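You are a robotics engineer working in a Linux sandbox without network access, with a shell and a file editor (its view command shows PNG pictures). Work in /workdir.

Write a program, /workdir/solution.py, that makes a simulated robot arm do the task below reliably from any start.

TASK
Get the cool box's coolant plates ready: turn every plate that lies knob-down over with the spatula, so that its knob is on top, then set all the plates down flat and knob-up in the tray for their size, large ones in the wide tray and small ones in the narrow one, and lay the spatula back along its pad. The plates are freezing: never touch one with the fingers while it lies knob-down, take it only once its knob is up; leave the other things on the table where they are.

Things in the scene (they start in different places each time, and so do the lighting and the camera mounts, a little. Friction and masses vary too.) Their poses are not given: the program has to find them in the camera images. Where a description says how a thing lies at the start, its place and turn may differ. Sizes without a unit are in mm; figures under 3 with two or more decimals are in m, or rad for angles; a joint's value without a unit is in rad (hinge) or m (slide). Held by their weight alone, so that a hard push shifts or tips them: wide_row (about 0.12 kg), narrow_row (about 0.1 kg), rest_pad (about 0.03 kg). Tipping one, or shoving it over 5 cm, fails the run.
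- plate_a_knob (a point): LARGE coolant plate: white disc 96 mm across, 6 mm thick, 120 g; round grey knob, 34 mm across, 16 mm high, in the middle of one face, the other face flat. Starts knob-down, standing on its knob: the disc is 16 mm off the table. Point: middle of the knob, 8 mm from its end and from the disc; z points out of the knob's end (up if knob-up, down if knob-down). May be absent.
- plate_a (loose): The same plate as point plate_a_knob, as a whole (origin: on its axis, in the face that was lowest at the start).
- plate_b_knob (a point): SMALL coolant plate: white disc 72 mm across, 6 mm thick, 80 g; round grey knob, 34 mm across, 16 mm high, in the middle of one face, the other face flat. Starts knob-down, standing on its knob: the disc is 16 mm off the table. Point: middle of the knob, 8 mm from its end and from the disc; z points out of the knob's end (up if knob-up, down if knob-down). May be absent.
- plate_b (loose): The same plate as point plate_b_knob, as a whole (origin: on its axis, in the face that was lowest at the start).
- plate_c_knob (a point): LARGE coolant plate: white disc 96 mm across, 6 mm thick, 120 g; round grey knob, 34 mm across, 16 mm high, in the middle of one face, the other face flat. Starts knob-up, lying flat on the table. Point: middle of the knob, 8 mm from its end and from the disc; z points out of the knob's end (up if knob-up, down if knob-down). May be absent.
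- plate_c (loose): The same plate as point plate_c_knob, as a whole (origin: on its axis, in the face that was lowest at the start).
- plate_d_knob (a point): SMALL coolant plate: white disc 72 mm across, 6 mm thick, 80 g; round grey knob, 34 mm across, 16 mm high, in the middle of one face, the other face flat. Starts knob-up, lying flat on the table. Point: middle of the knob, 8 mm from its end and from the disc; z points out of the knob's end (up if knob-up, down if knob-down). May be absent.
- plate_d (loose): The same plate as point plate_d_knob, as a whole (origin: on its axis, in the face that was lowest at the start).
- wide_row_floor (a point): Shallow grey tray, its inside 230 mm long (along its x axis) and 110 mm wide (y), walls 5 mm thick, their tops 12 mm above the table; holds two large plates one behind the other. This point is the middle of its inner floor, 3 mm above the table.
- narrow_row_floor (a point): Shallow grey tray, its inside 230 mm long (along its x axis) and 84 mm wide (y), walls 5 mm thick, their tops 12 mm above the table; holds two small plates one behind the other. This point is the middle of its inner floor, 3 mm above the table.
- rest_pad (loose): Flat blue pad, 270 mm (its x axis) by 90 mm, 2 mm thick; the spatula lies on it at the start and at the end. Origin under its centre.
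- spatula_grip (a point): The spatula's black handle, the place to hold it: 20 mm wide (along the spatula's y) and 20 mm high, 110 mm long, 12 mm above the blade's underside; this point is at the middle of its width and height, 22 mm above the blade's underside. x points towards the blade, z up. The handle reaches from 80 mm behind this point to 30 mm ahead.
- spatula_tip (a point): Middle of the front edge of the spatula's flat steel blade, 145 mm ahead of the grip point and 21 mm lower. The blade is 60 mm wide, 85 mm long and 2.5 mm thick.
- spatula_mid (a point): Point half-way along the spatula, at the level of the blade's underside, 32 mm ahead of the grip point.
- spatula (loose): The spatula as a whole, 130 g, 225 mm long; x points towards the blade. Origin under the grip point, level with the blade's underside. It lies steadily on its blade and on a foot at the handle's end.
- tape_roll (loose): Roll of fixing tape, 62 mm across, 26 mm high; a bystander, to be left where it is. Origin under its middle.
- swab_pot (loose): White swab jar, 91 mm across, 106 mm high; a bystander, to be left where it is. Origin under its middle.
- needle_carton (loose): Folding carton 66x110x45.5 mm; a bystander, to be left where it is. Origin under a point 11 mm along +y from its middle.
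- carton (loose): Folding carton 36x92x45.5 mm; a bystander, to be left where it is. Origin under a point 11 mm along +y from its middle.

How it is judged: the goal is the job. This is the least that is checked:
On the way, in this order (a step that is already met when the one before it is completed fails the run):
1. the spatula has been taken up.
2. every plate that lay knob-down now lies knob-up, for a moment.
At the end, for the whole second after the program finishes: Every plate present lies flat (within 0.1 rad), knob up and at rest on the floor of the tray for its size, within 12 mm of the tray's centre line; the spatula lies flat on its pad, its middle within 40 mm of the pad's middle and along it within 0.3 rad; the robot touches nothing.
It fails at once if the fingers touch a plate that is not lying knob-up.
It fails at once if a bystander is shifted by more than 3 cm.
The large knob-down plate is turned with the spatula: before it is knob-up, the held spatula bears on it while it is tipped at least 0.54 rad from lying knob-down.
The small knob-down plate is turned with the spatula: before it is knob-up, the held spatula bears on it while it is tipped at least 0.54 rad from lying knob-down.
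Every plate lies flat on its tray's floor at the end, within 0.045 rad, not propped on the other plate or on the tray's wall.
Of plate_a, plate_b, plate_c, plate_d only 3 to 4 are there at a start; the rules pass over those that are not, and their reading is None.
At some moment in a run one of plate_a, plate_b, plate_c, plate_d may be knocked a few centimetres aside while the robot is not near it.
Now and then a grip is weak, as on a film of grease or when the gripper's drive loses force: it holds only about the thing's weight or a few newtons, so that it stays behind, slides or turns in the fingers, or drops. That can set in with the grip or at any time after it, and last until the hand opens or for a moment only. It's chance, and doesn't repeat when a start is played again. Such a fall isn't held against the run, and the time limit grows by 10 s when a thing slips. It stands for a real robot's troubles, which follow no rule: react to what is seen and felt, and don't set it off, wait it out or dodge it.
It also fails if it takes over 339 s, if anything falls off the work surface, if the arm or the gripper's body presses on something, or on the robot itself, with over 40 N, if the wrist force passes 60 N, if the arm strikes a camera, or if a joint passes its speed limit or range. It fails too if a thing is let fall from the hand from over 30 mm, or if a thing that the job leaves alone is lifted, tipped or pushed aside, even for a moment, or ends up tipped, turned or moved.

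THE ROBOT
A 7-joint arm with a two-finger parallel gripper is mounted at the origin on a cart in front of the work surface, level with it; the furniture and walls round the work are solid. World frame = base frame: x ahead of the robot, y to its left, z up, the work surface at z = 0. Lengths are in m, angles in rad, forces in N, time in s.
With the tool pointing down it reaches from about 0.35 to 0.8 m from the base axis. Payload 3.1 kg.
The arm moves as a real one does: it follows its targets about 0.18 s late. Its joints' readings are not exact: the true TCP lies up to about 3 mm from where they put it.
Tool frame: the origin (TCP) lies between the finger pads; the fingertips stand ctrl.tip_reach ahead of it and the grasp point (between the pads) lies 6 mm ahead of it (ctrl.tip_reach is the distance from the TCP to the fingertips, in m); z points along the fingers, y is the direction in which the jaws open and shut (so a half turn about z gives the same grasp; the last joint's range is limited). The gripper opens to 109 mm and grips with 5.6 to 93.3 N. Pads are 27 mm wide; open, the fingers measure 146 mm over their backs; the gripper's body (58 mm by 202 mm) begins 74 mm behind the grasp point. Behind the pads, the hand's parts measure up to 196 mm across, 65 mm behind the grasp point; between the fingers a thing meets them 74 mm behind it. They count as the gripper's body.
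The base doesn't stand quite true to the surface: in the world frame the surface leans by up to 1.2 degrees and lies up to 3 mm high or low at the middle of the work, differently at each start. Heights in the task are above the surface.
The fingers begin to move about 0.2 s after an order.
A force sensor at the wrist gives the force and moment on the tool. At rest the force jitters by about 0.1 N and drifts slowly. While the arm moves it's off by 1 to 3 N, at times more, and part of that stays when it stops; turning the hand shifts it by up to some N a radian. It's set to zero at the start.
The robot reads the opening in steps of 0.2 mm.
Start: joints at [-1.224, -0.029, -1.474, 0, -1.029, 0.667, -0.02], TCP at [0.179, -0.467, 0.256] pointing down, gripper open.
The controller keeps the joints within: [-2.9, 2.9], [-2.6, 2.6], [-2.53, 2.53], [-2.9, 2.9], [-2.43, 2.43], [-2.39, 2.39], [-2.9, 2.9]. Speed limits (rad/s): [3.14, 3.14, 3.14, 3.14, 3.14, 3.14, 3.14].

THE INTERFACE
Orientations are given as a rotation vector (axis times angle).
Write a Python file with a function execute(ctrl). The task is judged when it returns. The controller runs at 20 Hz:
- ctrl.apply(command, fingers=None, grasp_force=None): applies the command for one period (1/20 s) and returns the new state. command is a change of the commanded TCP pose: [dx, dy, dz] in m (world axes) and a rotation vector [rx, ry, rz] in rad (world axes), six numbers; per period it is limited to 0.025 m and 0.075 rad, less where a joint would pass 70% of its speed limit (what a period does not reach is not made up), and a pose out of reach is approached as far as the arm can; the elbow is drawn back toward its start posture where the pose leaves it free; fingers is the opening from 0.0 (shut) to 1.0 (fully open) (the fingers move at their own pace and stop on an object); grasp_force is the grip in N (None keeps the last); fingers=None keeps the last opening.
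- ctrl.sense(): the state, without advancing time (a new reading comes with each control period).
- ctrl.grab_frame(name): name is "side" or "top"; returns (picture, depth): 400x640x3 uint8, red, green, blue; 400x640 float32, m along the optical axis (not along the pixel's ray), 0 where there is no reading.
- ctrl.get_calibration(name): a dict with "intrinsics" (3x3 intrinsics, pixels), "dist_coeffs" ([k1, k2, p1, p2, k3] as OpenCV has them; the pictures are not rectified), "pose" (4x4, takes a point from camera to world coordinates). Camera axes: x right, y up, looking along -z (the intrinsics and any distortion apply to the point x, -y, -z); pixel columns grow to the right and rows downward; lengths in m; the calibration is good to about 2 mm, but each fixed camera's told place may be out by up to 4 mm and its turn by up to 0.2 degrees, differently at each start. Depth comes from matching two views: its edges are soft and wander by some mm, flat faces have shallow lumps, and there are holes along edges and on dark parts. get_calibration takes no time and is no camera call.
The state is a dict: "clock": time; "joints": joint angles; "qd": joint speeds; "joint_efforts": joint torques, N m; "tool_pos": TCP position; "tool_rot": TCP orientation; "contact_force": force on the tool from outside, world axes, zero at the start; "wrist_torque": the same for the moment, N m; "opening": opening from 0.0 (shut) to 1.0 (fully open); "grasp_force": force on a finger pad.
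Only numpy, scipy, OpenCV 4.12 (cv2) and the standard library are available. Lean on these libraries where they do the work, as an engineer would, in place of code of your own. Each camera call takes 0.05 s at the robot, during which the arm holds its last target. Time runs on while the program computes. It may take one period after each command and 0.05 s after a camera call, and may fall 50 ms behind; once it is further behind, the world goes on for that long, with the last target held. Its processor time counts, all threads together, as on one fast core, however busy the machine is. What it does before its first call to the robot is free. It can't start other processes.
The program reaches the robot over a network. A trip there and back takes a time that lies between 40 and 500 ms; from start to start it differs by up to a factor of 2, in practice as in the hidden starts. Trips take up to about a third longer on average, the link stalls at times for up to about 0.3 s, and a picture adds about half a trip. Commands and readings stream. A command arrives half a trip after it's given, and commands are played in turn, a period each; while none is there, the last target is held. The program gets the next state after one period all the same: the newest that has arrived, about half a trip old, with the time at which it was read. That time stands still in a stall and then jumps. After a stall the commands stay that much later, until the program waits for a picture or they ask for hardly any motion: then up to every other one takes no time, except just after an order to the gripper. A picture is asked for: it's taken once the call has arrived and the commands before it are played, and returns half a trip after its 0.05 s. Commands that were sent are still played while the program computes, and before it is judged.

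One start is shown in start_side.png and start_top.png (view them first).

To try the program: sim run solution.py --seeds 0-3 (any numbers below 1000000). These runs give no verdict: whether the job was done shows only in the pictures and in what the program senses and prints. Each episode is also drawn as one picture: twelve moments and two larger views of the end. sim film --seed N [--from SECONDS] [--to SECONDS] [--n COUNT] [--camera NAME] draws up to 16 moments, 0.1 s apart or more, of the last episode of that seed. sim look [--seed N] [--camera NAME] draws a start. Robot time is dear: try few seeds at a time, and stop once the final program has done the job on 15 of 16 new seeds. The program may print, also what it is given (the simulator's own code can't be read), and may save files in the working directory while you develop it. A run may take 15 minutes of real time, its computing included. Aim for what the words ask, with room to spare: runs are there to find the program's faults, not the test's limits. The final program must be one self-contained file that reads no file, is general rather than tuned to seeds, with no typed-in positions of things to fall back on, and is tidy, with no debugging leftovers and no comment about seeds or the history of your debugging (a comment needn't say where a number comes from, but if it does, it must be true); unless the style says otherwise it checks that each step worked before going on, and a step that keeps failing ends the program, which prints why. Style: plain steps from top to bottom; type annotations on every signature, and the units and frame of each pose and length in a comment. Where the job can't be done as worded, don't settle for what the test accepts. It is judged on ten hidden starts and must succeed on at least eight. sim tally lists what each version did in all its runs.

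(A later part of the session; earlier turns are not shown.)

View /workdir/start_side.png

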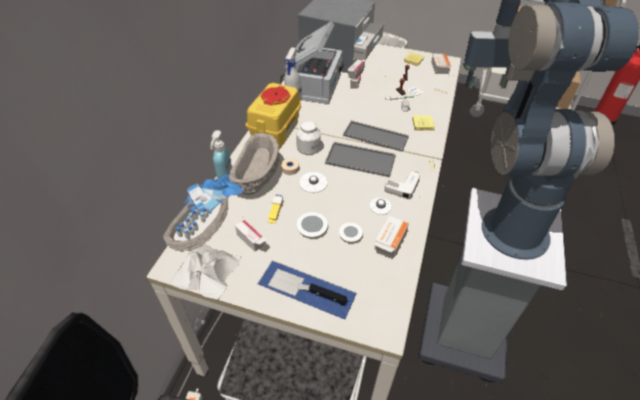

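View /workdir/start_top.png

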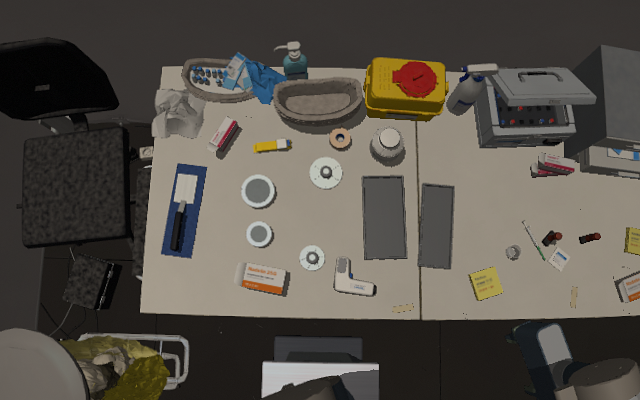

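```bash
cd /workdir; sim film --seed 1 --from 29 --to 40.5 --n 16 --camera side; sim film --seed 1 --from 24 --to 28 --n 12
```

View /workdir/pics/film_14_1.png

```text
picture: /workdir/pics/part_0_1.png
picture: /workdir/pics/part_1_1.png
```

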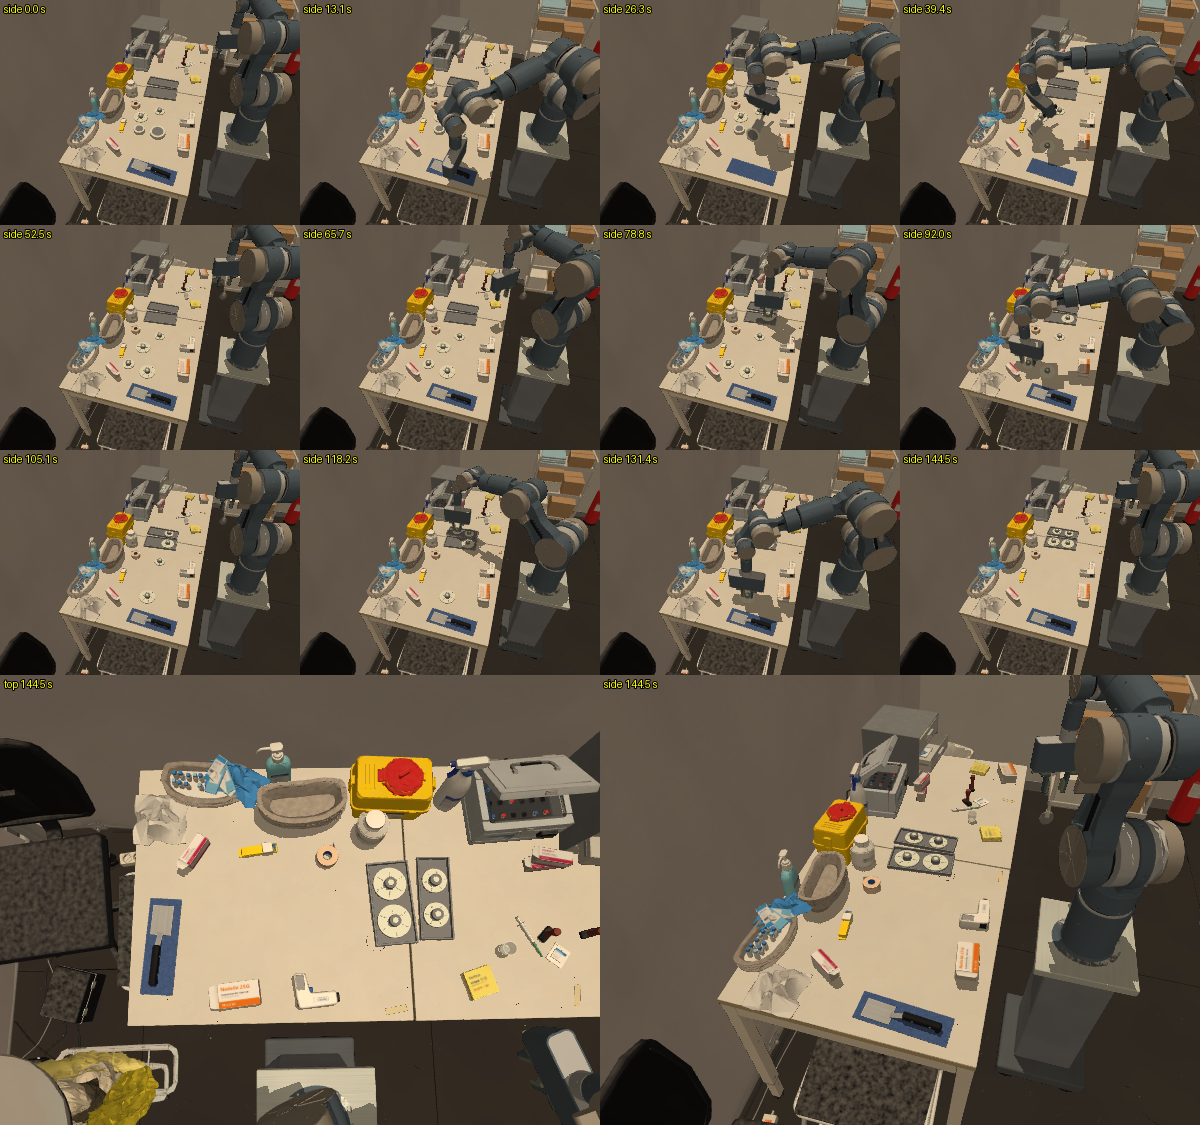

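View /workdir/pics/part_0_1.png

View /workdir/pics/part_1_1.png

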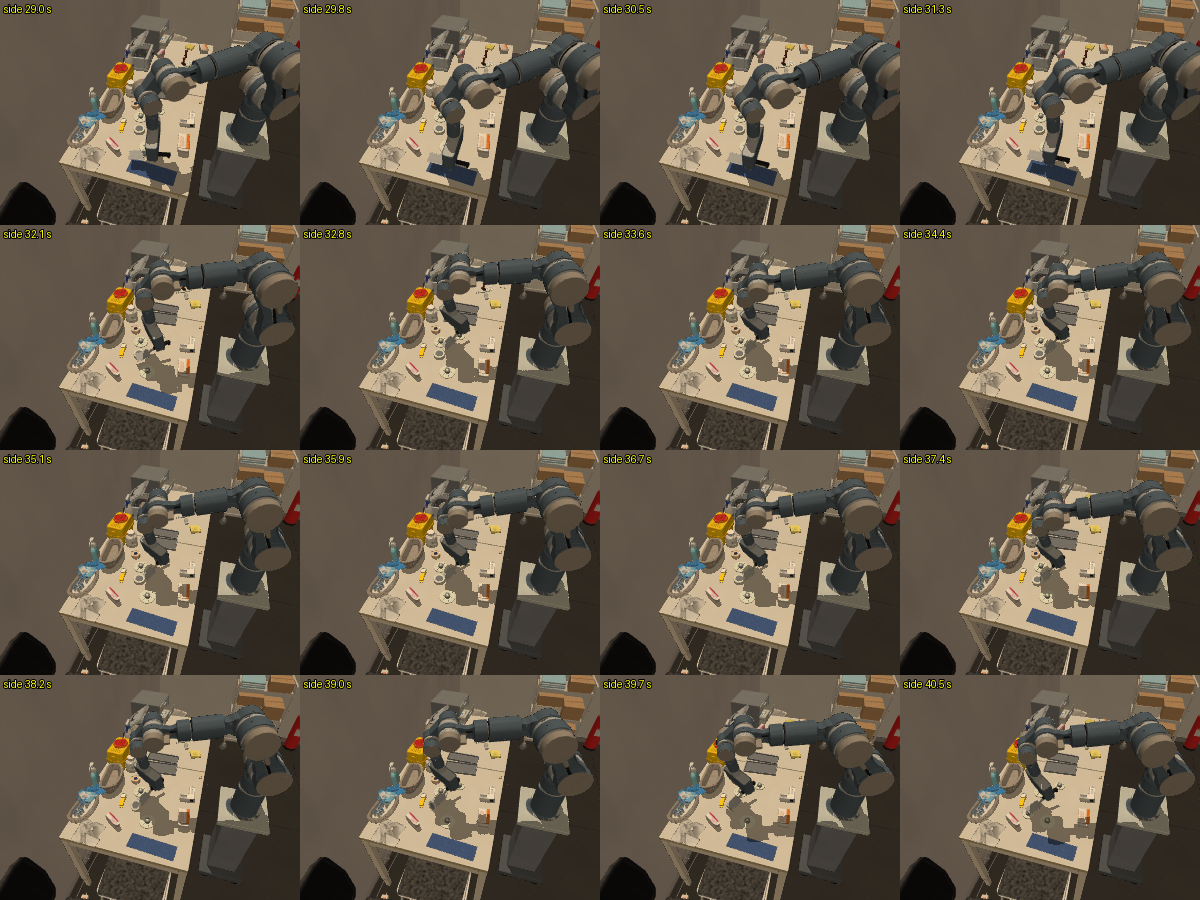

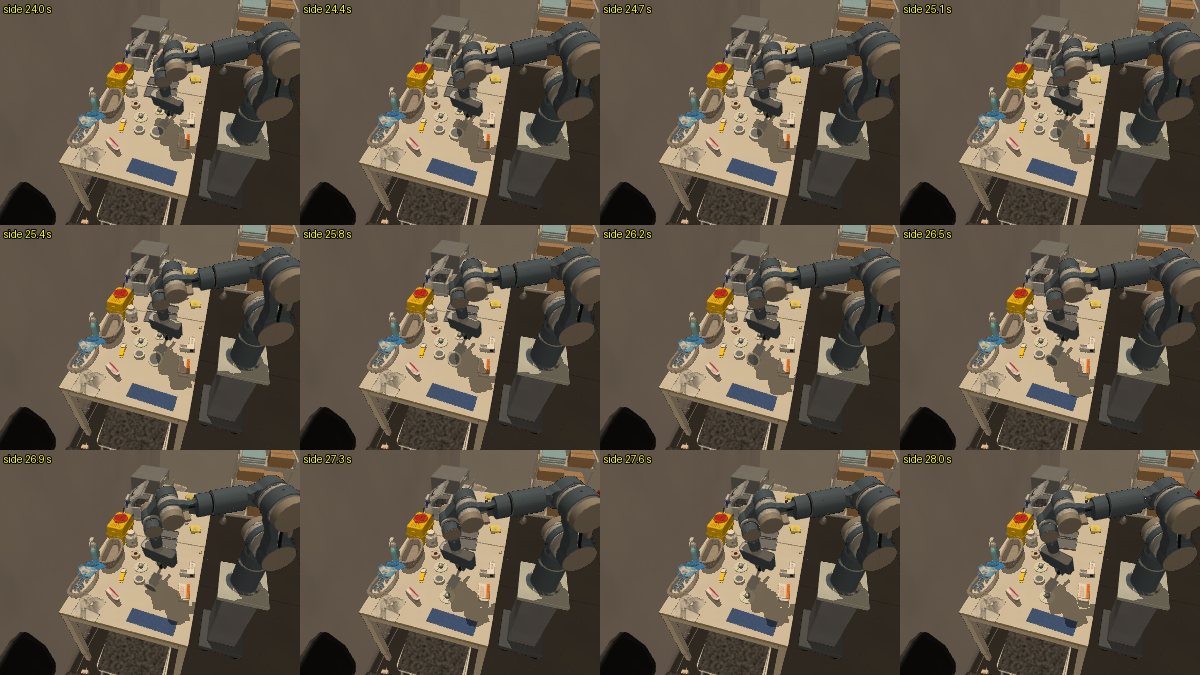

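```bash
cd /workdir; sim film --seed 1 --from 30 --to 41.5 --n 16 --camera top; cat > dev/zoom.py <<'E'
import cv2,sys,numpy as np
im=cv2.imread(sys.argv[1]); x0,y0,x1,y1=map(int,sys.argv[2:6]); H,W=im.shape[:2]
rows=[]
for r in range(H//225):
    rows.append(np.hstack([cv2.resize(im[r*225+y0:r*225+y1,c*300+x0:c*300+x1],None,fx=4,fy=4,interpolation=cv2.INTER_CUBIC) for c in range(W//300)]))
cv2.imwrite('pics/z.png',np.vstack(rows))
E
python3 dev/zoom.py pics/part_0_1.png 105 85 195 165; ls pics
```

View /workdir/pics/z.png

```text
picture: /workdir/pics/part_2_1.png
a.png
b.png
film_13_0.png
film_14_1.png
o1.png
o2.png
o3.png
part_0_1.png
part_1_1.png
part_2_1.png
z.png
```

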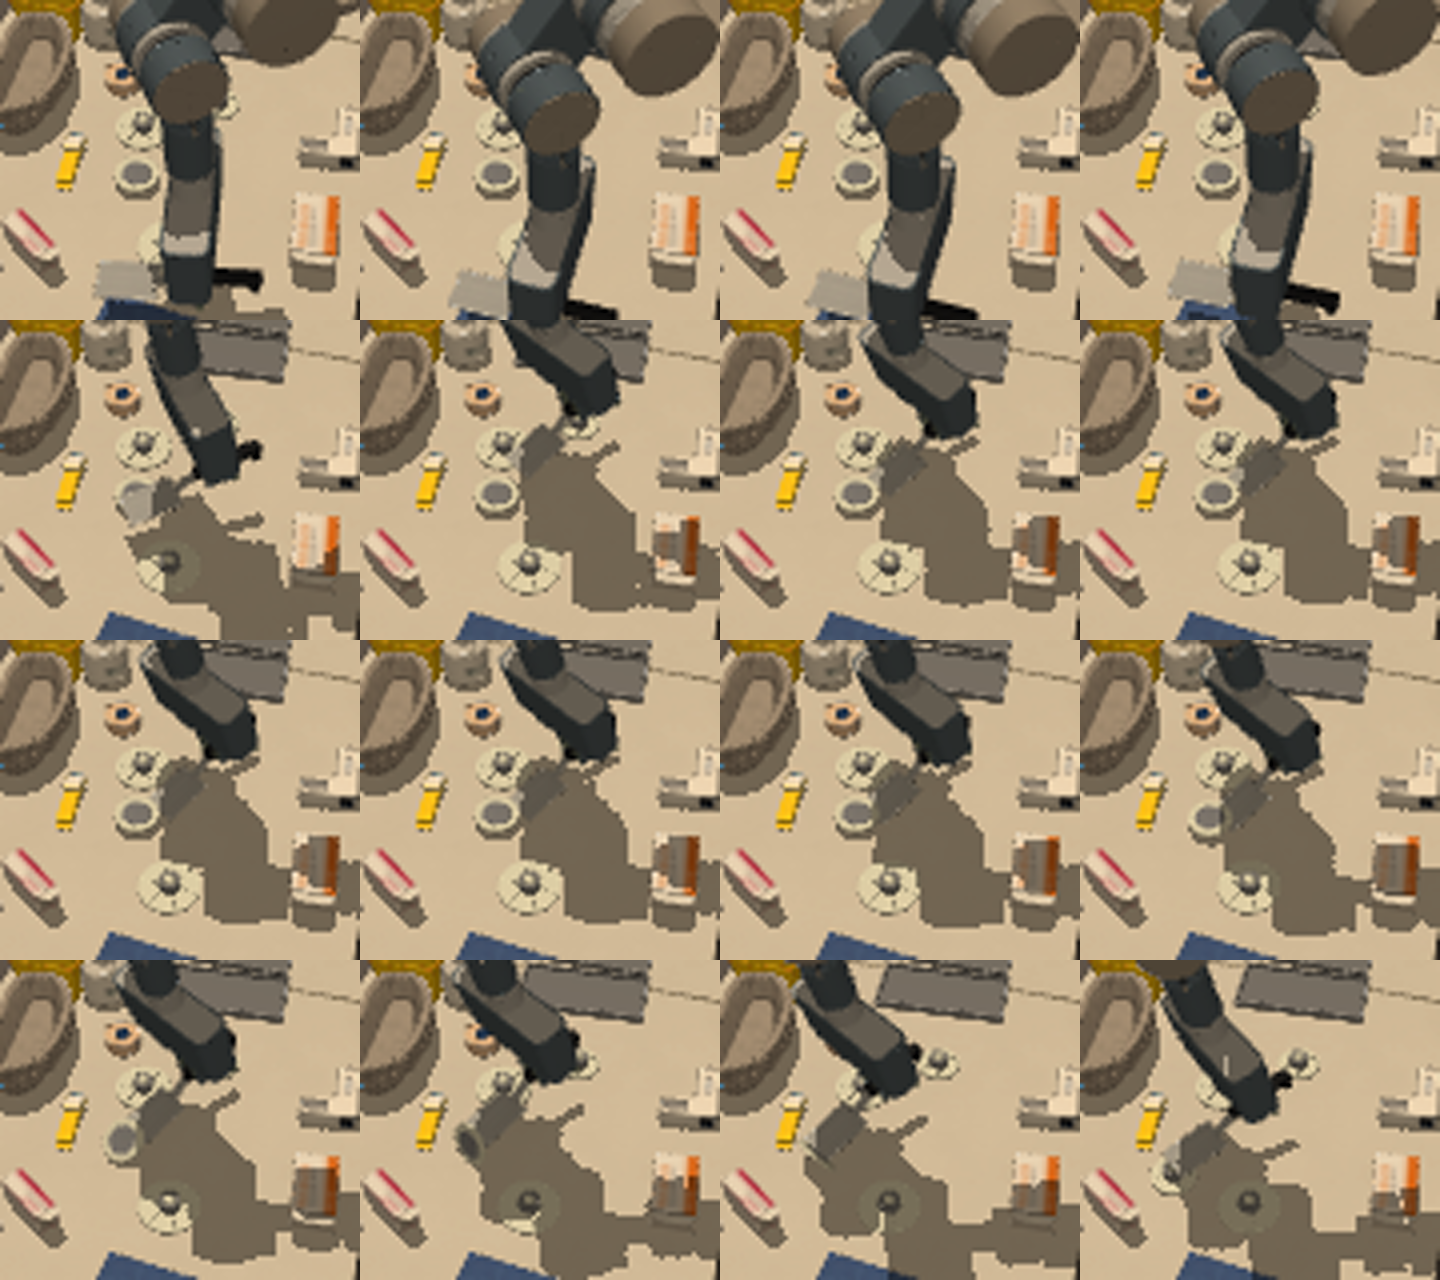

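```bash
cd /workdir; python3 - <<'E'
p1=open('dev/part1.py').read()
p2=open('dev/part2.py').read()
p1=p1.replace("""SEATING_PUSH = 0.005 """,'''SKID = 0.006                                 # the plate slides this far on while it turns (m)
SEATING_PUSH = 0.005 ''')
p1=p1.replace("PERIOD = 0.05\nTRIES = 4\n","PERIOD = 0.05                                # of the controller (s)\n")
p1=p1.replace("TRAVEL_HIGH = 0.13                           # fingertips' height between jobs","""TRAVEL_HIGH = 0.13                           # the empty hand's height between steps
CARRY_HIGH = 0.04                            # a carried plate's height""")
p1=p1.replace("BLADE_START = 0.014 ","BLADE_START = 0.015 ")
a=p2.index("class Scene:")
head=p2[:a]
head=head.replace("ahead = SEATING_PUSH + rim_pivot(plate.radius) + DISC_THICK + plate.radius","ahead = SEATING_PUSH + rim_pivot(plate.radius) + DISC_THICK + plate.radius + SKID")
head=head.replace('''            if np.abs(self.state["qd"]).max() < 0.03:
''','''            if np.linalg.norm(self.state["contact_force"]) > 8:
                break
            if np.abs(self.state["qd"]).max() < 0.03:
''').replace("if it stands off it, go on from where it is.","if it rests freely beside it, aim again from there.")
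head=head.replace('''            if np.linalg.norm(self.state["contact_force"]) > 25 and legs[-1, 2] <= 0:
                self.follow([self.read_pose() + [0, 0, 0.02, 0, 0]], speed=0.2)
''','''            if not rising and np.linalg.norm(self.state["contact_force"]) > 25:
                self.move(at_height(self.pose, self.read_pose()[2] + 0.02))
''').replace("        ramp = 8  ","        rising = path[-1, 2] > path[0, 2]\n        ramp = 8  ")
head=head.replace("""            self.felt = np.r_[self.state["contact_force"], self.state["wrist_torque"]] - free
            if self.felt[2] > force or np.linalg.norm(self.felt[3:5]) > moment:""","""            felt = self.load() - free
            if felt[2] > force or np.linalg.norm(felt[3:5]) > moment:""")
head=head.replace("""readings.append(np.r_[self.state["contact_force"], self.state["wrist_torque"]])""","readings.append(self.load())")
head=head.replace('''    def opening(self) -> float:
''','''    def load(self) -> Array:
        """Force (N) and moment (N m) on the tool, world axes."""
        return np.r_[self.state["contact_force"], self.state["wrist_torque"]]

    def opening(self) -> float:
        """Gap between the jaws (m)."""
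''')
head=head.replace("""        The target never leads""","""        Meeting means that the upward force (N) or the tipping moment (N m) grows by so much.
        The target never leads""")
head=head.replace("""        self.jaws(0.0, force)
        openings = []""","""        openings = [self.opening()]
        self.jaws(0.0, force)""")
head=head.replace("""            raise Mishap(f"the jaws shut to {self.opening() * 1000:.0f} mm, not {width * 1000:.0f} mm")
""","""            raise Mishap(f"the jaws shut to {openings[-1] * 1000:.0f} mm, not {width * 1000:.0f} mm")
""")
head=head.replace("""def turning_poses(""",'''def falling_path(plate: Plate, heading: float) -> Array:
    """Centres (m) of discs that cover where the plate comes down, and a little beyond."""
    landed = landing(plate, heading).xy
    return np.array([plate.xy + 0.6 * (landed - plate.xy), landed, landed + 0.008 * along(heading)])


def room_among_plates(plate: Plate, heading: float, others: list[Plate]) -> float:
    """Room to spare (m) for turning a plate towards a heading, as far as other plates decide it."""
    start = blade_pose(plate.xy - (plate.radius + BLADE_START) * along(heading), BLADE_GAP, heading)
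    blade, fall = clearance([start], SPATULA_BOXES, plate_points(others)), falling_path(plate, heading)
    return min([3 * (blade - 0.004)] + [
        np.linalg.norm(fall - other.xy, axis=1).min() - plate.radius - other.radius for other in others])


def turning_poses(''')
tail='''@dataclass
class Turn:
    plate: Plate
    heading: float       # the way it is turned over (rad)
    room: float          # room to spare for this turn and the one after it (m)


class Scene:
    """What lies where, from the top camera, and the choices that follow from it."""

    def __init__(self, view: View) -> None:
        self.counts = {LARGE: 0, SMALL: 0}       # the most plates of each radius seen so far
        self.plates: list[Plate] = []
        self.trays: dict[float, Array] = {}      # flat poses, by the radius of their plates
        self.pad = find_pad(view)                # flat pose
        handle = find_handle(view)[0]
        self.spatula = spatula_from_handle(handle, self.pad[:2] - handle[:2])    # its grip point's flat pose
        self.see_plates(view)
        self.see_rest(view)
        self.bystanders = find_bystanders(view, self.plates, self.trays, self.spatula)
        self.bystander_tree = cKDTree(self.bystanders[:, :2])

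    def see_plates(self, view: View) -> None:
        self.plates = find_plates(view)
        for radius, count in self.counts.items():
            self.counts[radius] = max(count, min(sum(p.radius == radius for p in self.plates), 2))

    def see_rest(self, view: View) -> None:
        self.trays = {radius: find_tray(view, radius) for radius in (LARGE, SMALL)}
        self.pad = find_pad(view)
        handle, self.handle_top = find_handle(view)
        self.spatula = spatula_from_handle(handle, along(self.spatula[2]))
        # Points (m) on whatever stands close beside the handle.
        points = view.points[(cv2.medianBlur(view.height, 3) > 0.010) & (view.height > 0)]
        x, y = into_pose(self.spatula, points[:, :2]).T
        self.beside_handle = points[(np.abs(y) > 0.021) & (np.hypot(x, y) < 0.2)]

    def all_seen(self) -> bool:
        return len(self.plates) >= max(sum(self.counts.values()), 3)

    def knob_down(self) -> list[Plate]:
        return [plate for plate in self.plates if not plate.knob_up]

    def others(self, plate: Plate) -> list[Plate]:
        return [other for other in self.plates if other is not plate]

    def obstacles(self, plates: list[Plate]) -> Array:
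        """Points (m) on the bystanders and on these plates."""
        return np.vstack([self.bystanders, plate_points(plates)])

    def spatula_on_pad(self, off: float, askew: float) -> bool:
        """Whether the spatula lies flat, within off (m) of the pad's middle and askew (rad) of its axis."""
        return bool(np.linalg.norm(from_pose(self.spatula, [SPATULA_MID, 0]) - self.pad[:2]) < off
                    and abs(wrap(self.spatula[2] - self.pad[2], np.pi)) < askew
                    and abs(self.handle_top - (PAD_THICK + GRIP_HIGH + HANDLE_WIDE / 2)) < 0.006)

    def free_surface(self, xy: Array) -> Array:
        """Distance (m) of points from the pad, the trays and, less a margin, the bystanders."""
        return np.min([self.bystander_tree.query(xy)[0] - 0.015, rect_distance(self.pad, PAD_SIZE, xy)]
                      + [rect_distance(tray, tray_size(r), xy) for r, tray in self.trays.items()], axis=0)

    def room_among_fixtures(self, plate: Plate, heading: float) -> float:
        """Room to spare (m) for a turn, as far as bystanders, trays, pad and the arm decide it."""
        poses = turning_poses(plate, heading)
        poses, fall = [poses[0], poses[1], poses[20], poses[-1]], falling_path(plate, heading)
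        if max(abs(heading - np.arctan2(pose[1], pose[0])) for pose in poses) > WRIST_TURN:
            return -1.0
        reach = np.linalg.norm([pose[:2] for pose in poses], axis=1)
        walls = np.vstack([from_pose(tray, rect_outline(tray_size(r))[0]) for r, tray in self.trays.items()])
        return min(self.free_surface(fall).min() - plate.radius,
                   clearance(poses, SPATULA_BOXES, self.bystanders) - 0.012,
                   clearance(poses[:2], SPATULA_BOXES, np.c_[walls, np.full(len(walls), TRAY_HIGH)]) + 0.005,
                   0.3 * (reach.min() - 0.26), 0.5 * (0.86 - reach.max()), 0.80 - np.linalg.norm(fall[1]))

    def plan_turn(self, ignoring: Plate | None = None) -> Turn | None:
        """The roomiest way to begin turning the knob-down plates, as if one plate were not there."""
        headings = np.arange(-2.4, 2.8, 0.1)
        fixed = {id(plate): [self.room_among_fixtures(plate, h) for h in headings] for plate in self.knob_down()}

        def best_turns(plate: Plate, plates: list[Plate]) -> list[tuple[float, float]]:
            others = [other for other in plates if other is not plate and other is not ignoring]
            return sorted(((min(room, room_among_plates(plate, h, others)), h)
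                           for h, room in zip(headings, fixed[id(plate)]) if room > -0.02), reverse=True)

        plans = []
        for plate in self.knob_down():
            for room, heading in best_turns(plate, self.plates)[:8]:
                after = self.others(plate) + [landing(plate, heading)]
                least = min([room] + [max(best_turns(later, after), default=(-0.02,))[0]
                                      for later in after if not later.knob_up])
                plans.append((least + 0.2 * room - 0.002 * abs(heading), Turn(plate, heading, least), room))
        plans = [plan for plan in plans if plan[2] > -0.012]
        return max(plans, key=lambda plan: plan[0])[1] if plans else None

    def plate_in_the_way(self, turn: Turn | None) -> Plate | None:
        """If the turn is a tight one: the knob-up plate whose going would ease it most."""
        room = turn.room if turn else -0.02
        if room > 0.004:
            return None
        eased = [(better.room, plate) for plate in self.plates
                 if plate.knob_up and (better := self.plan_turn(ignoring=plate))]
        best, plate = max(eased, key=lambda choice: choice[0], default=(room, None))
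        return plate if best > room + 0.004 else None

    def spot_aside(self, plate: Plate) -> Array:
        """A free spot (m) for a plate, well away from those that are still to be turned."""
        spots = MAP_XY[::5, ::5].reshape(-1, 2)
        free = self.free_surface(spots) - plate.radius
        for other in self.others(plate):
            free = np.minimum(free, np.linalg.norm(spots - other.xy, axis=1) - other.radius - plate.radius)
        away = np.min([np.linalg.norm(spots - other.xy, axis=1) for other in self.knob_down()], axis=0)
        usable = (free > 0.012) & (np.abs(np.linalg.norm(spots, axis=1) - 0.56) < 0.18) & (spots[:, 1] > -0.4)
        if not usable.any():
            raise Failed("there is no free spot for a plate that is in the way")
        worth = np.minimum(away, 0.24) + np.minimum(free, 0.025) - 0.1 * np.linalg.norm(spots - plate.xy, axis=1)
        return spots[usable][worth[usable].argmax()]

    def plate_to_centre(self) -> Plate | None:
        """A knob-up plate on the bare surface about which the open hand can turn safely."""
        def room(plate: Plate) -> float:
            poses = [np.r_[plate.xy, DISC_THICK, heading, 0] for heading in np.linspace(-np.pi / 2, 0, 7)]
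            return clearance(poses, hand_boxes(KNOB_OPENING), self.obstacles(self.others(plate)))

        plates = [plate for plate in self.plates if plate.knob_up and plate.base < 0.004
                  and room(plate) > (0.02 if self.knob_down() else 0.006)]
        return max(plates, key=room, default=None)

    def hand_heading(self, xy: Array, z: float, plates: list[Plate], wanted: float, now: float) -> float:
        """A clear heading near the wanted one, either way round, for open fingers at xy and z (m)."""
        obstacles, boxes = self.obstacles(plates), hand_boxes(KNOB_OPENING)
        obstacles = obstacles[(np.linalg.norm(obstacles[:, :2] - xy, axis=1) < 0.15) & (obstacles[:, 2] > z)]
        headings = wanted + np.pi / 12 * np.arange(-24, 25)
        headings = headings[np.abs(headings - np.arctan2(xy[1], xy[0])) < WRIST_TURN]
        return min(headings, key=lambda h: abs(wrap(h - wanted, np.pi)) + 0.05 * abs(h - now) - 200 * min(
            clearance([np.r_[xy, z, h, 0]], boxes, obstacles), 0.025))

    def way_point(self, start: Array, end: Array, radius: float) -> Array | None:
        """A point (m) to carry a plate by, if going straight would take it over a bystander."""
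        def room(way: Array) -> float:
            path = np.vstack([np.linspace(start, way, 15)[2:], np.linspace(way, end, 15)[:-2]])
            return min(self.bystander_tree.query(path)[0].min() - radius, 0.01)

        ways = [(start + end) / 2 + [shift, 0] for shift in (0, -0.04, 0.04, -0.08, 0.08, -0.12, 0.12)]
        best = max(ways, key=room)
        return None if best is ways[0] else best

    def in_tray(self, plate: Plate) -> bool:
        """Whether the plate lies on its tray's floor, clear of the walls and of other plates."""
        slack = np.array([TRAY_LONG, TRAY_WIDE[plate.radius]]) / 2 - plate.radius
        gaps = [np.linalg.norm(other.xy - plate.xy) - other.radius - plate.radius for other in self.others(plate)]
        gaps += list(slack - np.abs(into_pose(self.trays[plate.radius], plate.xy)))
        return bool(plate.knob_up and plate.base < TRAY_FLOOR + 0.006 and min(gaps) > 0.002)

    def free_slot(self, plate: Plate) -> tuple[Array, float]:
        """Where (m) in its tray the plate is to go, and the gap (m) that it has there."""
        tray, reach = self.trays[plate.radius], TRAY_LONG / 2 - plate.radius
        offsets = np.arange(-reach, reach, 0.001)
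        spots = from_pose(tray, np.c_[offsets, 0 * offsets])
        gaps = reach - np.abs(offsets)
        for other in self.others(plate):
            gaps = np.minimum(gaps, np.linalg.norm(spots - other.xy, axis=1) - other.radius - plate.radius)
        # Two plates share the spare length evenly; the end nearer the robot is filled first.
        share = (TRAY_LONG - 4 * plate.radius) / 6 + plate.radius
        off_slot = np.abs(np.abs(offsets) - share) + 0.01 * np.linalg.norm(spots, axis=1)
        best = np.argmax(np.minimum(gaps, 0.012) - 0.1 * off_slot)
        return spots[best], float(gaps[best])

    def plate_to_stow(self) -> Plate | None:
        """The uppermost knob-up plate that is not in its tray, or the one that takes its room there."""
        loose = [plate for plate in self.plates if plate.knob_up and not self.in_tray(plate)]
        loose.sort(key=lambda plate: -max(plate.base, 0.004))
        for plate in loose:
            if self.free_slot(plate)[1] > 0.004:
                return plate
        if not loose:
            return None
        middle = self.trays[loose[0].radius][:2]
        return min((p for p in self.others(loose[0]) if p.knob_up),
                   key=lambda plate: np.linalg.norm(plate.xy - middle), default=None)


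# ------------------------------------------------------------------------------- the steps

class Job:
    """The robot, its cameras and the scene, with the steps of the job."""

    def __init__(self, ctrl: Any) -> None:
        self.top, self.side = Camera(ctrl, "top"), Camera(ctrl, "side")
        colour, depth = self.top.grab(4)
        self.arm = Arm(ctrl, *self.top.level(depth))
        self.scene = Scene(View(self.top, colour, depth))
        colour, depth = self.side.grab(2)
        self.side.level(depth)
        self.align_side_camera(View(self.side, colour, depth))
        self.calibrated = False
        self.hold: Array | None = None     # with the spatula in hand: fingertips' x and height on it (m)
        self.doubted = np.zeros(2)         # where the side camera last missed a knob (m)

    def align_side_camera(self, view: View) -> None:
        """Shift the side camera so that it sees the knobs where the top camera does."""
        knobs = np.array([MAP_XY[cell] for cell in peaks(knob_score(view), 0.005)]).reshape(-1, 2)
        shifts = [shift for plate in self.scene.plates if plate.knob_up
                  for shift in plate.xy - knobs if np.linalg.norm(shift) < 0.025]
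        if shifts:
            self.side.place[:2] += np.mean(shifts, axis=0)
            self.side.lookups.clear()

    def repeat(self, goal: str, step: Callable[[], None], done: Callable[[], bool], tries: int) -> None:
        """Do a step until its goal is seen to be met, starting afresh after a mishap."""
        trouble = "it had no effect"
        for _ in range(tries):
            if done():
                return
            try:
                step()
            except Mishap as mishap:
                trouble = str(mishap)
                print(f"While trying to {goal}: {trouble}.")
                self.empty_hand()
                self.look()
        if not done():
            raise Failed(f"could not {goal}: {trouble}")

    def empty_hand(self) -> None:
        """Put down whatever is still held, and open the jaws."""
        arm = self.arm
        try:
            if arm.held is not None and self.hold is not None:
                self.lay_spatula()
            elif arm.held is not None:
                arm.feel_down(0.0)
        except Mishap:
            if arm.held is not None:
                raise
        if self.hold is not None:
            self.hold, self.scene.spatula[2] = None, arm.pose[3]
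        arm.release(HANDLE_OPENING)

    def travel(self, goal: Array, high: float, boxes: list) -> None:
        """Go up, then across to above a hand pose, at height high (m) or more if things are in the way."""
        arm, obstacles = self.arm, self.scene.obstacles(self.scene.plates)
        for z in high + np.arange(0, 0.16, 0.02):
            start, end = at_height(arm.pose, max(z, arm.pose[2])), at_height(goal, max(z, goal[2]))
            if clearance(np.linspace(start, end, 12), boxes, obstacles) > 0.012:
                break
        if start[2] > arm.pose[2] + 0.001:
            arm.move(start, 0.15)
        arm.move(end, 0.35 if arm.held is None else 0.25)

    def look(self) -> None:
        """Take the arm out of the top camera's way and find the things again."""
        if self.hold is None:
            self.travel(self.arm.home, TRAVEL_HIGH, hand_boxes(KNOB_OPENING))
        else:
            self.travel(SPATULA_LOOKOUT, 0.09, SPATULA_BOXES)
        self.arm.wait(0.2)
        for frames in (2, 5):
            view = View(self.top, *self.top.grab(frames))
            self.scene.see_plates(view)
            if self.scene.all_seen():
                break
        if self.hold is None:
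            self.scene.see_rest(view)

    def lower_to_knob(self, plate: Plate, heading: float) -> None:
        """Bring the open fingers down either side of the knob, to just above the disc."""
        arm, face = self.arm, plate.base + DISC_THICK
        grasp = np.r_[plate.xy, face + KNOB_GAP, heading, 0]
        arm.jaws(KNOB_OPENING)
        self.travel(grasp, TRAVEL_HIGH, hand_boxes(KNOB_OPENING))
        # The side camera sees under the hand.  If the top one has just confirmed the plate, that counts.
        score = knob_score(View(self.side, *self.side.grab(1)))
        if (score[np.linalg.norm(MAP_XY - plate.xy, axis=-1) < 0.008].max() < 0.004
                and np.linalg.norm(plate.xy - self.doubted) > 0.003):
            self.doubted = plate.xy
            raise Mishap("the plate is no longer where it was seen")
        arm.settle()
        arm.move(at_height(grasp, face + 0.009 + 0.03 * plate.tilt), 0.12)
        if not arm.feel_down(face - 0.012):
            raise Mishap("the plate's disc is not felt")
        arm.move(at_height(grasp, arm.pose[2] + KNOB_GAP), 0.05)

    def calibrate(self) -> None:
        """Centre a plate between the jaws both ways, and see where the camera then puts it."""
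        arm, plate = self.arm, self.scene.plate_to_centre()
        self.lower_to_knob(plate, -np.pi / 2)
        rise = arm.pose[2] - KNOB_GAP - DISC_THICK
        for heading in (-np.pi / 2, 0.0):
            arm.move(np.r_[arm.pose[:3], heading, 0])
            arm.grip(2 * KNOB_RADIUS, KNOB_FORCE)
            arm.release(KNOB_OPENING)
        self.look()
        shift = min((plate.xy - seen.xy for seen in self.scene.plates), key=np.linalg.norm)
        if np.linalg.norm(shift) > 0.015:
            raise Mishap("the plate is not where the jaws left it")
        arm.correct(np.r_[shift, rise])
        self.calibrated = True

    def move_plate(self, plate: Plate, spot: Array, floor: float, wanted: float) -> None:
        """Take a plate by its knob and set it down at a spot (m) on a floor of that height (m).

        The hand keeps near the wanted heading (rad) as far as the things round about allow.
        """
        arm, scene, above = self.arm, self.scene, DISC_THICK + KNOB_GAP
        others, r = scene.others(plate), plate.radius
        heading = scene.hand_heading(spot, floor + above, others, wanted, arm.pose[3])
        self.lower_to_knob(plate, scene.hand_heading(plate.xy, above, others, heading, heading))
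        arm.grip(2 * KNOB_RADIUS, KNOB_FORCE)
        scene.plates = others
        boxes = hand_boxes(2 * KNOB_RADIUS) + [([-0.9 * r, -0.9 * r, -above], [0.9 * r, 0.9 * r, 1])]
        way = scene.way_point(plate.xy, spot, r)
        if way is not None:
            self.travel(np.r_[way, 0, (arm.pose[3] + heading) / 2, 0], CARRY_HIGH + above, boxes)
        rest = np.r_[spot, floor + above, heading, 0]
        self.travel(rest, CARRY_HIGH + above, boxes)
        arm.move(at_height(rest, rest[2] + 0.020), 0.08)
        if not arm.feel_down(rest[2] - 0.012):
            raise Mishap("the plate does not meet the floor")
        arm.release(2 * KNOB_RADIUS + 0.012)
        self.look()

    def grip_spatula(self) -> None:
        """Grip the spatula lying on its pad, at a height found by touch beside the handle."""
        arm, scene = self.arm, self.scene
        grasp = np.r_[from_pose(scene.spatula, [HOLD_AHEAD, 0]), PAD_THICK + HOLD_HIGH, scene.spatula[2], 0]
        arm.jaws(HANDLE_OPENING)
        self.travel(grasp, TRAVEL_HIGH, hand_boxes(HANDLE_OPENING))
        arm.settle()
        arm.move(at_height(grasp, PAD_THICK + 0.010), 0.12)
        if not arm.feel_down(PAD_THICK - 0.012):
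            raise Mishap("nothing is felt beside the spatula")
        if not self.calibrated:
            arm.correct(np.array([0, 0, arm.pose[2] - PAD_THICK]))
        arm.move(at_height(grasp, arm.pose[2] + HOLD_HIGH), 0.05)
        arm.settle()
        arm.grip(HANDLE_WIDE, HANDLE_FORCE)
        self.hold = np.array([HOLD_AHEAD, HOLD_HIGH])

    def fetch_spatula(self) -> None:
        """Take the spatula from wherever it lies, by a free part of its handle, back to its pad."""
        arm, scene, opening = self.arm, self.scene, HANDLE_WIDE + 0.02
        obstacles = np.vstack([scene.beside_handle, plate_points(scene.knob_down())])
        heading = scene.spatula[2]

        def grasp(ahead: float) -> Array:
            return np.r_[from_pose(scene.spatula, [ahead, 0]), scene.handle_top - 0.018, heading, 0]

        def room(ahead: float) -> float:
            return min(clearance([grasp(ahead)], hand_boxes(opening), obstacles), 0.012)

        ahead = max(np.arange(HOLD_AHEAD, HANDLE_BACK + 0.01, -0.01), key=room)
        if room(ahead) < 0.003 or abs(heading - np.arctan2(scene.spatula[1], scene.spatula[0])) > 2.85:
            raise Failed("the spatula lies where it cannot be taken safely")
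        arm.jaws(opening)
        self.travel(grasp(ahead), TRAVEL_HIGH, hand_boxes(opening))
        arm.move(at_height(grasp(ahead), scene.handle_top + 0.008), 0.12)
        arm.feel_down(grasp(ahead)[2])
        arm.grip(HANDLE_WIDE, HANDLE_FORCE)
        self.hold = np.array([ahead, GRIP_HIGH + HANDLE_WIDE / 2 - 0.018])
        self.lay_spatula()
        self.look()

    def lay_spatula(self) -> None:
        """Lay the held spatula along the pad, as near its middle as the plates allow, and let go."""
        arm, pad, plates = self.arm, self.scene.pad, plate_points(self.scene.plates)
        ahead, high = self.hold
        boxes = SPATULA_BOXES + hand_boxes(HANDLE_OPENING)
        rests = [np.r_[from_pose(pad, [ahead - SPATULA_MID, aside]), PAD_THICK + high, pad[2], 0]
                 for aside in (0, 0.012, -0.012, 0.024, -0.024)]
        rest = max(rests, key=lambda pose: min(clearance([pose], boxes, plates), 0.008))
        self.travel(rest, 0.08, SPATULA_BOXES)
        # A light grip lets the pad level a spatula that has turned in the fingers.
        arm.step(arm.pose, grasp_force=LEVELLING_FORCE)
        arm.move(at_height(rest, rest[2] + 0.015), 0.06)
        arm.feel_down(rest[2] - 0.008, force=8.0)
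        arm.release(HANDLE_WIDE + 0.02)
        self.hold, self.scene.spatula[2] = None, pad[2]

    def turn_plate(self, plate: Plate, heading: float) -> None:
        """Slide the blade under the rim up to the knob, then lift the plate up and over."""
        arm = self.arm
        start, seated, *arc = turning_poses(plate, heading)
        self.travel(start, start[2] + 0.04, SPATULA_BOXES)
        arm.move(at_height(start, start[2] + 0.006), 0.08)
        if not arm.feel_down(start[2] - BLADE_GAP - 0.007, moment=0.12):
            raise Mishap("the blade does not meet the surface")
        rise = np.array([0, 0, arm.pose[2] - start[2] + BLADE_GAP, 0, 0])
        arm.move(start + rise, 0.05)
        arm.move(seated + rise, 0.04)
        arm.follow([pose + rise for pose in arc], speed=0.06)
        arm.wait(0.3)

    def turn_next_plate(self) -> None:
        """Turn one more plate over, or do what that needs first: make room, or take the spatula."""
        scene = self.scene
        if self.hold is not None and not scene.all_seen():
            raise Mishap("a plate is out of sight")
        turn = scene.plan_turn()
        blocker = scene.plate_in_the_way(turn)
        if blocker is not None and self.hold is not None:
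            self.lay_spatula()
            self.look()
        elif blocker is not None:
            self.move_plate(blocker, scene.spot_aside(blocker), 0.0, -np.pi / 2)
        elif turn is None:
            raise Failed("there is no room to turn a plate over")
        elif self.hold is None and not scene.spatula_on_pad(0.04, 0.3):
            self.fetch_spatula()
        elif self.hold is None:
            self.grip_spatula()
            self.look()
        else:
            before = len(scene.knob_down())
            self.turn_plate(turn.plate, turn.heading)
            self.look()
            if len(scene.knob_down()) >= before:
                raise Mishap("the plate still lies knob-down")

    def put_spatula_back(self) -> None:
        if self.hold is None:
            self.fetch_spatula()
        else:
            self.lay_spatula()
            self.look()

    def stow_next_plate(self) -> None:
        """Set one more plate down in its tray, and learn from a near miss."""
        scene = self.scene
        plate = scene.plate_to_stow()
        slot = scene.free_slot(plate)[0]
        # With the jaws along the tray, an error across it is the same at the pick and at the place.
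        self.move_plate(plate, slot, TRAY_FLOOR, scene.trays[plate.radius][2] - np.pi / 2)
        miss = min((slot - seen.xy for seen in scene.plates), key=np.linalg.norm, default=np.zeros(2))
        if 0.003 < np.linalg.norm(miss) < 0.012:
            self.arm.correct(np.r_[miss / 2, 0])


def execute(ctrl: Any) -> None:
    """Do the job; if a step keeps failing, stop and print why."""
    try:
        job = Job(ctrl)
        scene = job.scene

        def calibrated() -> bool:
            return job.calibrated or scene.plate_to_centre() is None

        def spatula_at_rest(off: float, askew: float) -> bool:
            return job.hold is None and scene.spatula_on_pad(off, askew)

        # A second round mends what a knock or a drop has undone.
        for _ in range(3):
            job.repeat("match the camera to the arm", job.calibrate, calibrated, 3)
            job.repeat("turn the plates over", job.turn_next_plate, lambda: not scene.knob_down(), 14)
            job.repeat("put the spatula back", job.put_spatula_back, lambda: spatula_at_rest(0.04, 0.3), 4)
            job.repeat("match the camera to the arm", job.calibrate, calibrated, 3)
            job.repeat("fill the trays", job.stow_next_plate, lambda: scene.plate_to_stow() is None, 12)
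            job.repeat("straighten the spatula", job.put_spatula_back, lambda: spatula_at_rest(0.02, 0.15), 3)
            job.look()
            if scene.all_seen() and all(map(scene.in_tray, scene.plates)) and spatula_at_rest(0.03, 0.2):
                print(f"Done: {len(scene.plates)} plates lie knob-up in their trays, the spatula on its pad.")
                return
        raise Failed("not every plate can be seen lying knob-up in its tray")
    except (Failed, Mishap) as reason:
        print(f"Stopped: {reason}.")
'''
p1=p1.replace("HANDLE_OPENING, HANDLE_FORCE = 0.052, 80.0","HANDLE_OPENING, HANDLE_FORCE, LEVELLING_FORCE = 0.052, 80.0, 25.0")
open('solution.py','w').write(p1+head+tail)
E
cat > dev/hook.py <<'E'

# ---------------- development hooks
import pickle, time as _time
np.set_printoptions(suppress=True,linewidth=250,precision=4,legacy='1.25')
G={'n':0}
def LOG(*a): print('%.1f'%G['job'].arm.state['clock'],*a)
def _wrap(cls,name,pre=None,post=None):
    f=getattr(cls,name)
    def g(self,*a,**k):
        if pre: pre(self,*a,**k)
        r=f(self,*a,**k)
        if post: post(self,r,*a,**k)
        return r
    setattr(cls,name,g)
def _pl(sc): return ' '.join('%s%s(%.0f,%.0f%s)'%('L' if p.radius==LARGE else 'S','^' if p.knob_up else 'v',*(p.xy*1e3),' b%.0f'%(p.base*1e3) if p.base>0.005 else '') if not (np.linalg.norm(p.xy-sc.trays[p.radius][:2])<0.08) else '%s[%.1f,%.1f]'%('L' if p.radius==LARGE else 'S',*(into_pose(sc.trays[p.radius],p.xy)*1e3)) for p in sc.plates)
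def _look(j,r=None,*a):
    G['job']=j; sc=j.scene
    LOG('see',_pl(sc),'' if j.hold is not None else 'spat %s %.2f h%.0f pad %s'%((into_pose(sc.pad,from_pose(sc.spatula,[SPATULA_MID,0]))*1e3).round(),sc.spatula[2]-sc.pad[2],sc.handle_top*1e3,(sc.pad[:2]*1e3).round()))
def _init(j,r,ctrl):
    _look(j); G['tag']='%03.0f_%03.0f'%tuple(j.scene.pad[:2]*1e3); G['cal']={n:ctrl.get_calibration(n) for n in('top','side')}; print('tag',G['tag'])
_wrap(Job,'__init__',post=_init); _wrap(Job,'look',post=_look)
def _grab(c,r,n):
    G.setdefault('frames',[]).append((c.name,r[0].astype(np.uint8),r[1].astype(np.float32),G['job'].arm.state['clock'] if 'job' in G else 0))
_wrap(Camera,'grab',post=_grab)
_wrap(Job,'calibrate',post=lambda j,r: LOG('cal',j.arm.error*1e3))
_wrap(Scene,'plan_turn',post=lambda s,t,ignoring=None: LOG('plan',ignoring and ignoring.xy,t and (t.plate.radius,round(t.heading,1),round(t.room*1e3),(landing(t.plate,t.heading).xy*1e3).round())))
_wrap(Job,'turn_plate',pre=lambda j,p,h: (LOG('turn'),G.update(z=turning_poses(p,h)[0][2]-BLADE_GAP)))
def _fd(a,r,low,**k): G['touch']=G.get('touch',[])+['%.1f%s'%((a.pose[2]-(G['z'] if 'moment' in k else 0))*1e3,'t' if 'moment' in k else '' if r else '!')]
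_wrap(Arm,'feel_down',post=_fd)
_wrap(Job,'fetch_spatula',pre=lambda j: LOG('fetch'))
def _avg(a):
    a.wait(0.6); L=[]
    for i in range(10): a.step(a.pose); L.append(a.load())
    return np.mean(L,0)
def _step(a,r,pose,**k): G.setdefault('trace',[]).append(np.r_[a.state['clock'],pose,a.opening(),a.state['grasp_force'],a.load(),a.state['joints'],a.held or 0])
_wrap(Arm,'step',post=_step)
_ex=execute
def execute(ctrl):
    try: _ex(ctrl)
    finally:
        T=np.array(G['trace']); print('touches',*G.get('touch',[])); print('qmax',np.abs(T[:,14:21]).max(0).round(2))
        pickle.dump({k:G[k] for k in('frames','trace','cal')},open('/workdir/data/r_%s.pkl'%G['tag'],'wb'))
E
sed -i 's/from lib import/sys.path.insert(0,"."); from solution import/; s/t=time.time(); p,h,r=sc.plan_turn();/t=time.time(); T=sc.plan_turn(); b=sc.plate_in_the_way(T)\n        if b is not None:\n            b.xy=sc.spot_aside(b); out.append(("aside",T and round(T.room*1e3),b.xy)); cv2.circle(im,px(b.xy),int(b.radius\/CELL),(0,255,255)); continue\n        p,h,r=T.plate,T.heading,T.room;/' dev/t2.py; python3 dev/t2.py
```

View /workdir/pics/a.png

```text
/workdir/data/g0_47265.pkl [3, 24405, (0.036, 0.7, 15, 0.5)]
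/workdir/data/g1_47466.pkl [4, 24593, ('aside', -9, array([ 0.41, -0.05])), (0.048, 0.8, 8, 1.0), (0.036, -1.5, 14, 0.4)]
/workdir/data/g2_47647.pkl [4, 24534, (0.048, 1.4, 12, 1.1), (0.036, 0.9, 12, 0.5)]
/workdir/data/g3_48015.pkl [3, 24958, ('aside', -8, array([ 0.38, -0.11])), (0.048, 1.2, 38, 0.5)]
/workdir/data/g4_76762.pkl [4, 24679, (0.048, -1.4, 35, 1.2), (0.036, 2.1, 35, 0.5)]
/workdir/data/g5_76963.pkl [4, 24226, (0.036, -1.2, 20, 1.1), (0.048, -0.4, 20, 0.4)]
/workdir/data/g6_77873.pkl [4, 25145, (0.036, 1.8, 1, 3.3), (0.048, -1.5, 1, 2.2)]
/workdir/data/g7_77975.pkl [4, 24620, (0.036, -1.3, 20, 1.1), (0.048, 0.4, 20, 0.4)]
/workdir/data/g8_88869.pkl [4, 24846, ('aside', -4, array([ 0.67, -0.15])), (0.036, -1.5, 1, 3.1), (0.048, -0.1, 1, 1.7)]
/workdir/data/g9_89042.pkl [3, 24657, (0.036, 1.8, 24, 1.0), (0.048, -1.9, 25, 0.5)]
/workdir/data/g10_89276.pkl [3, 24737, (0.036, 1.1, 11, 1.0), (0.048, -0.8, 38, 0.4)]
/workdir/data/g11_89712.pkl [4, 24533, (0.048, -1.3, 8, 1.2), (0.036, -0.9, 8, 0.5)]
```

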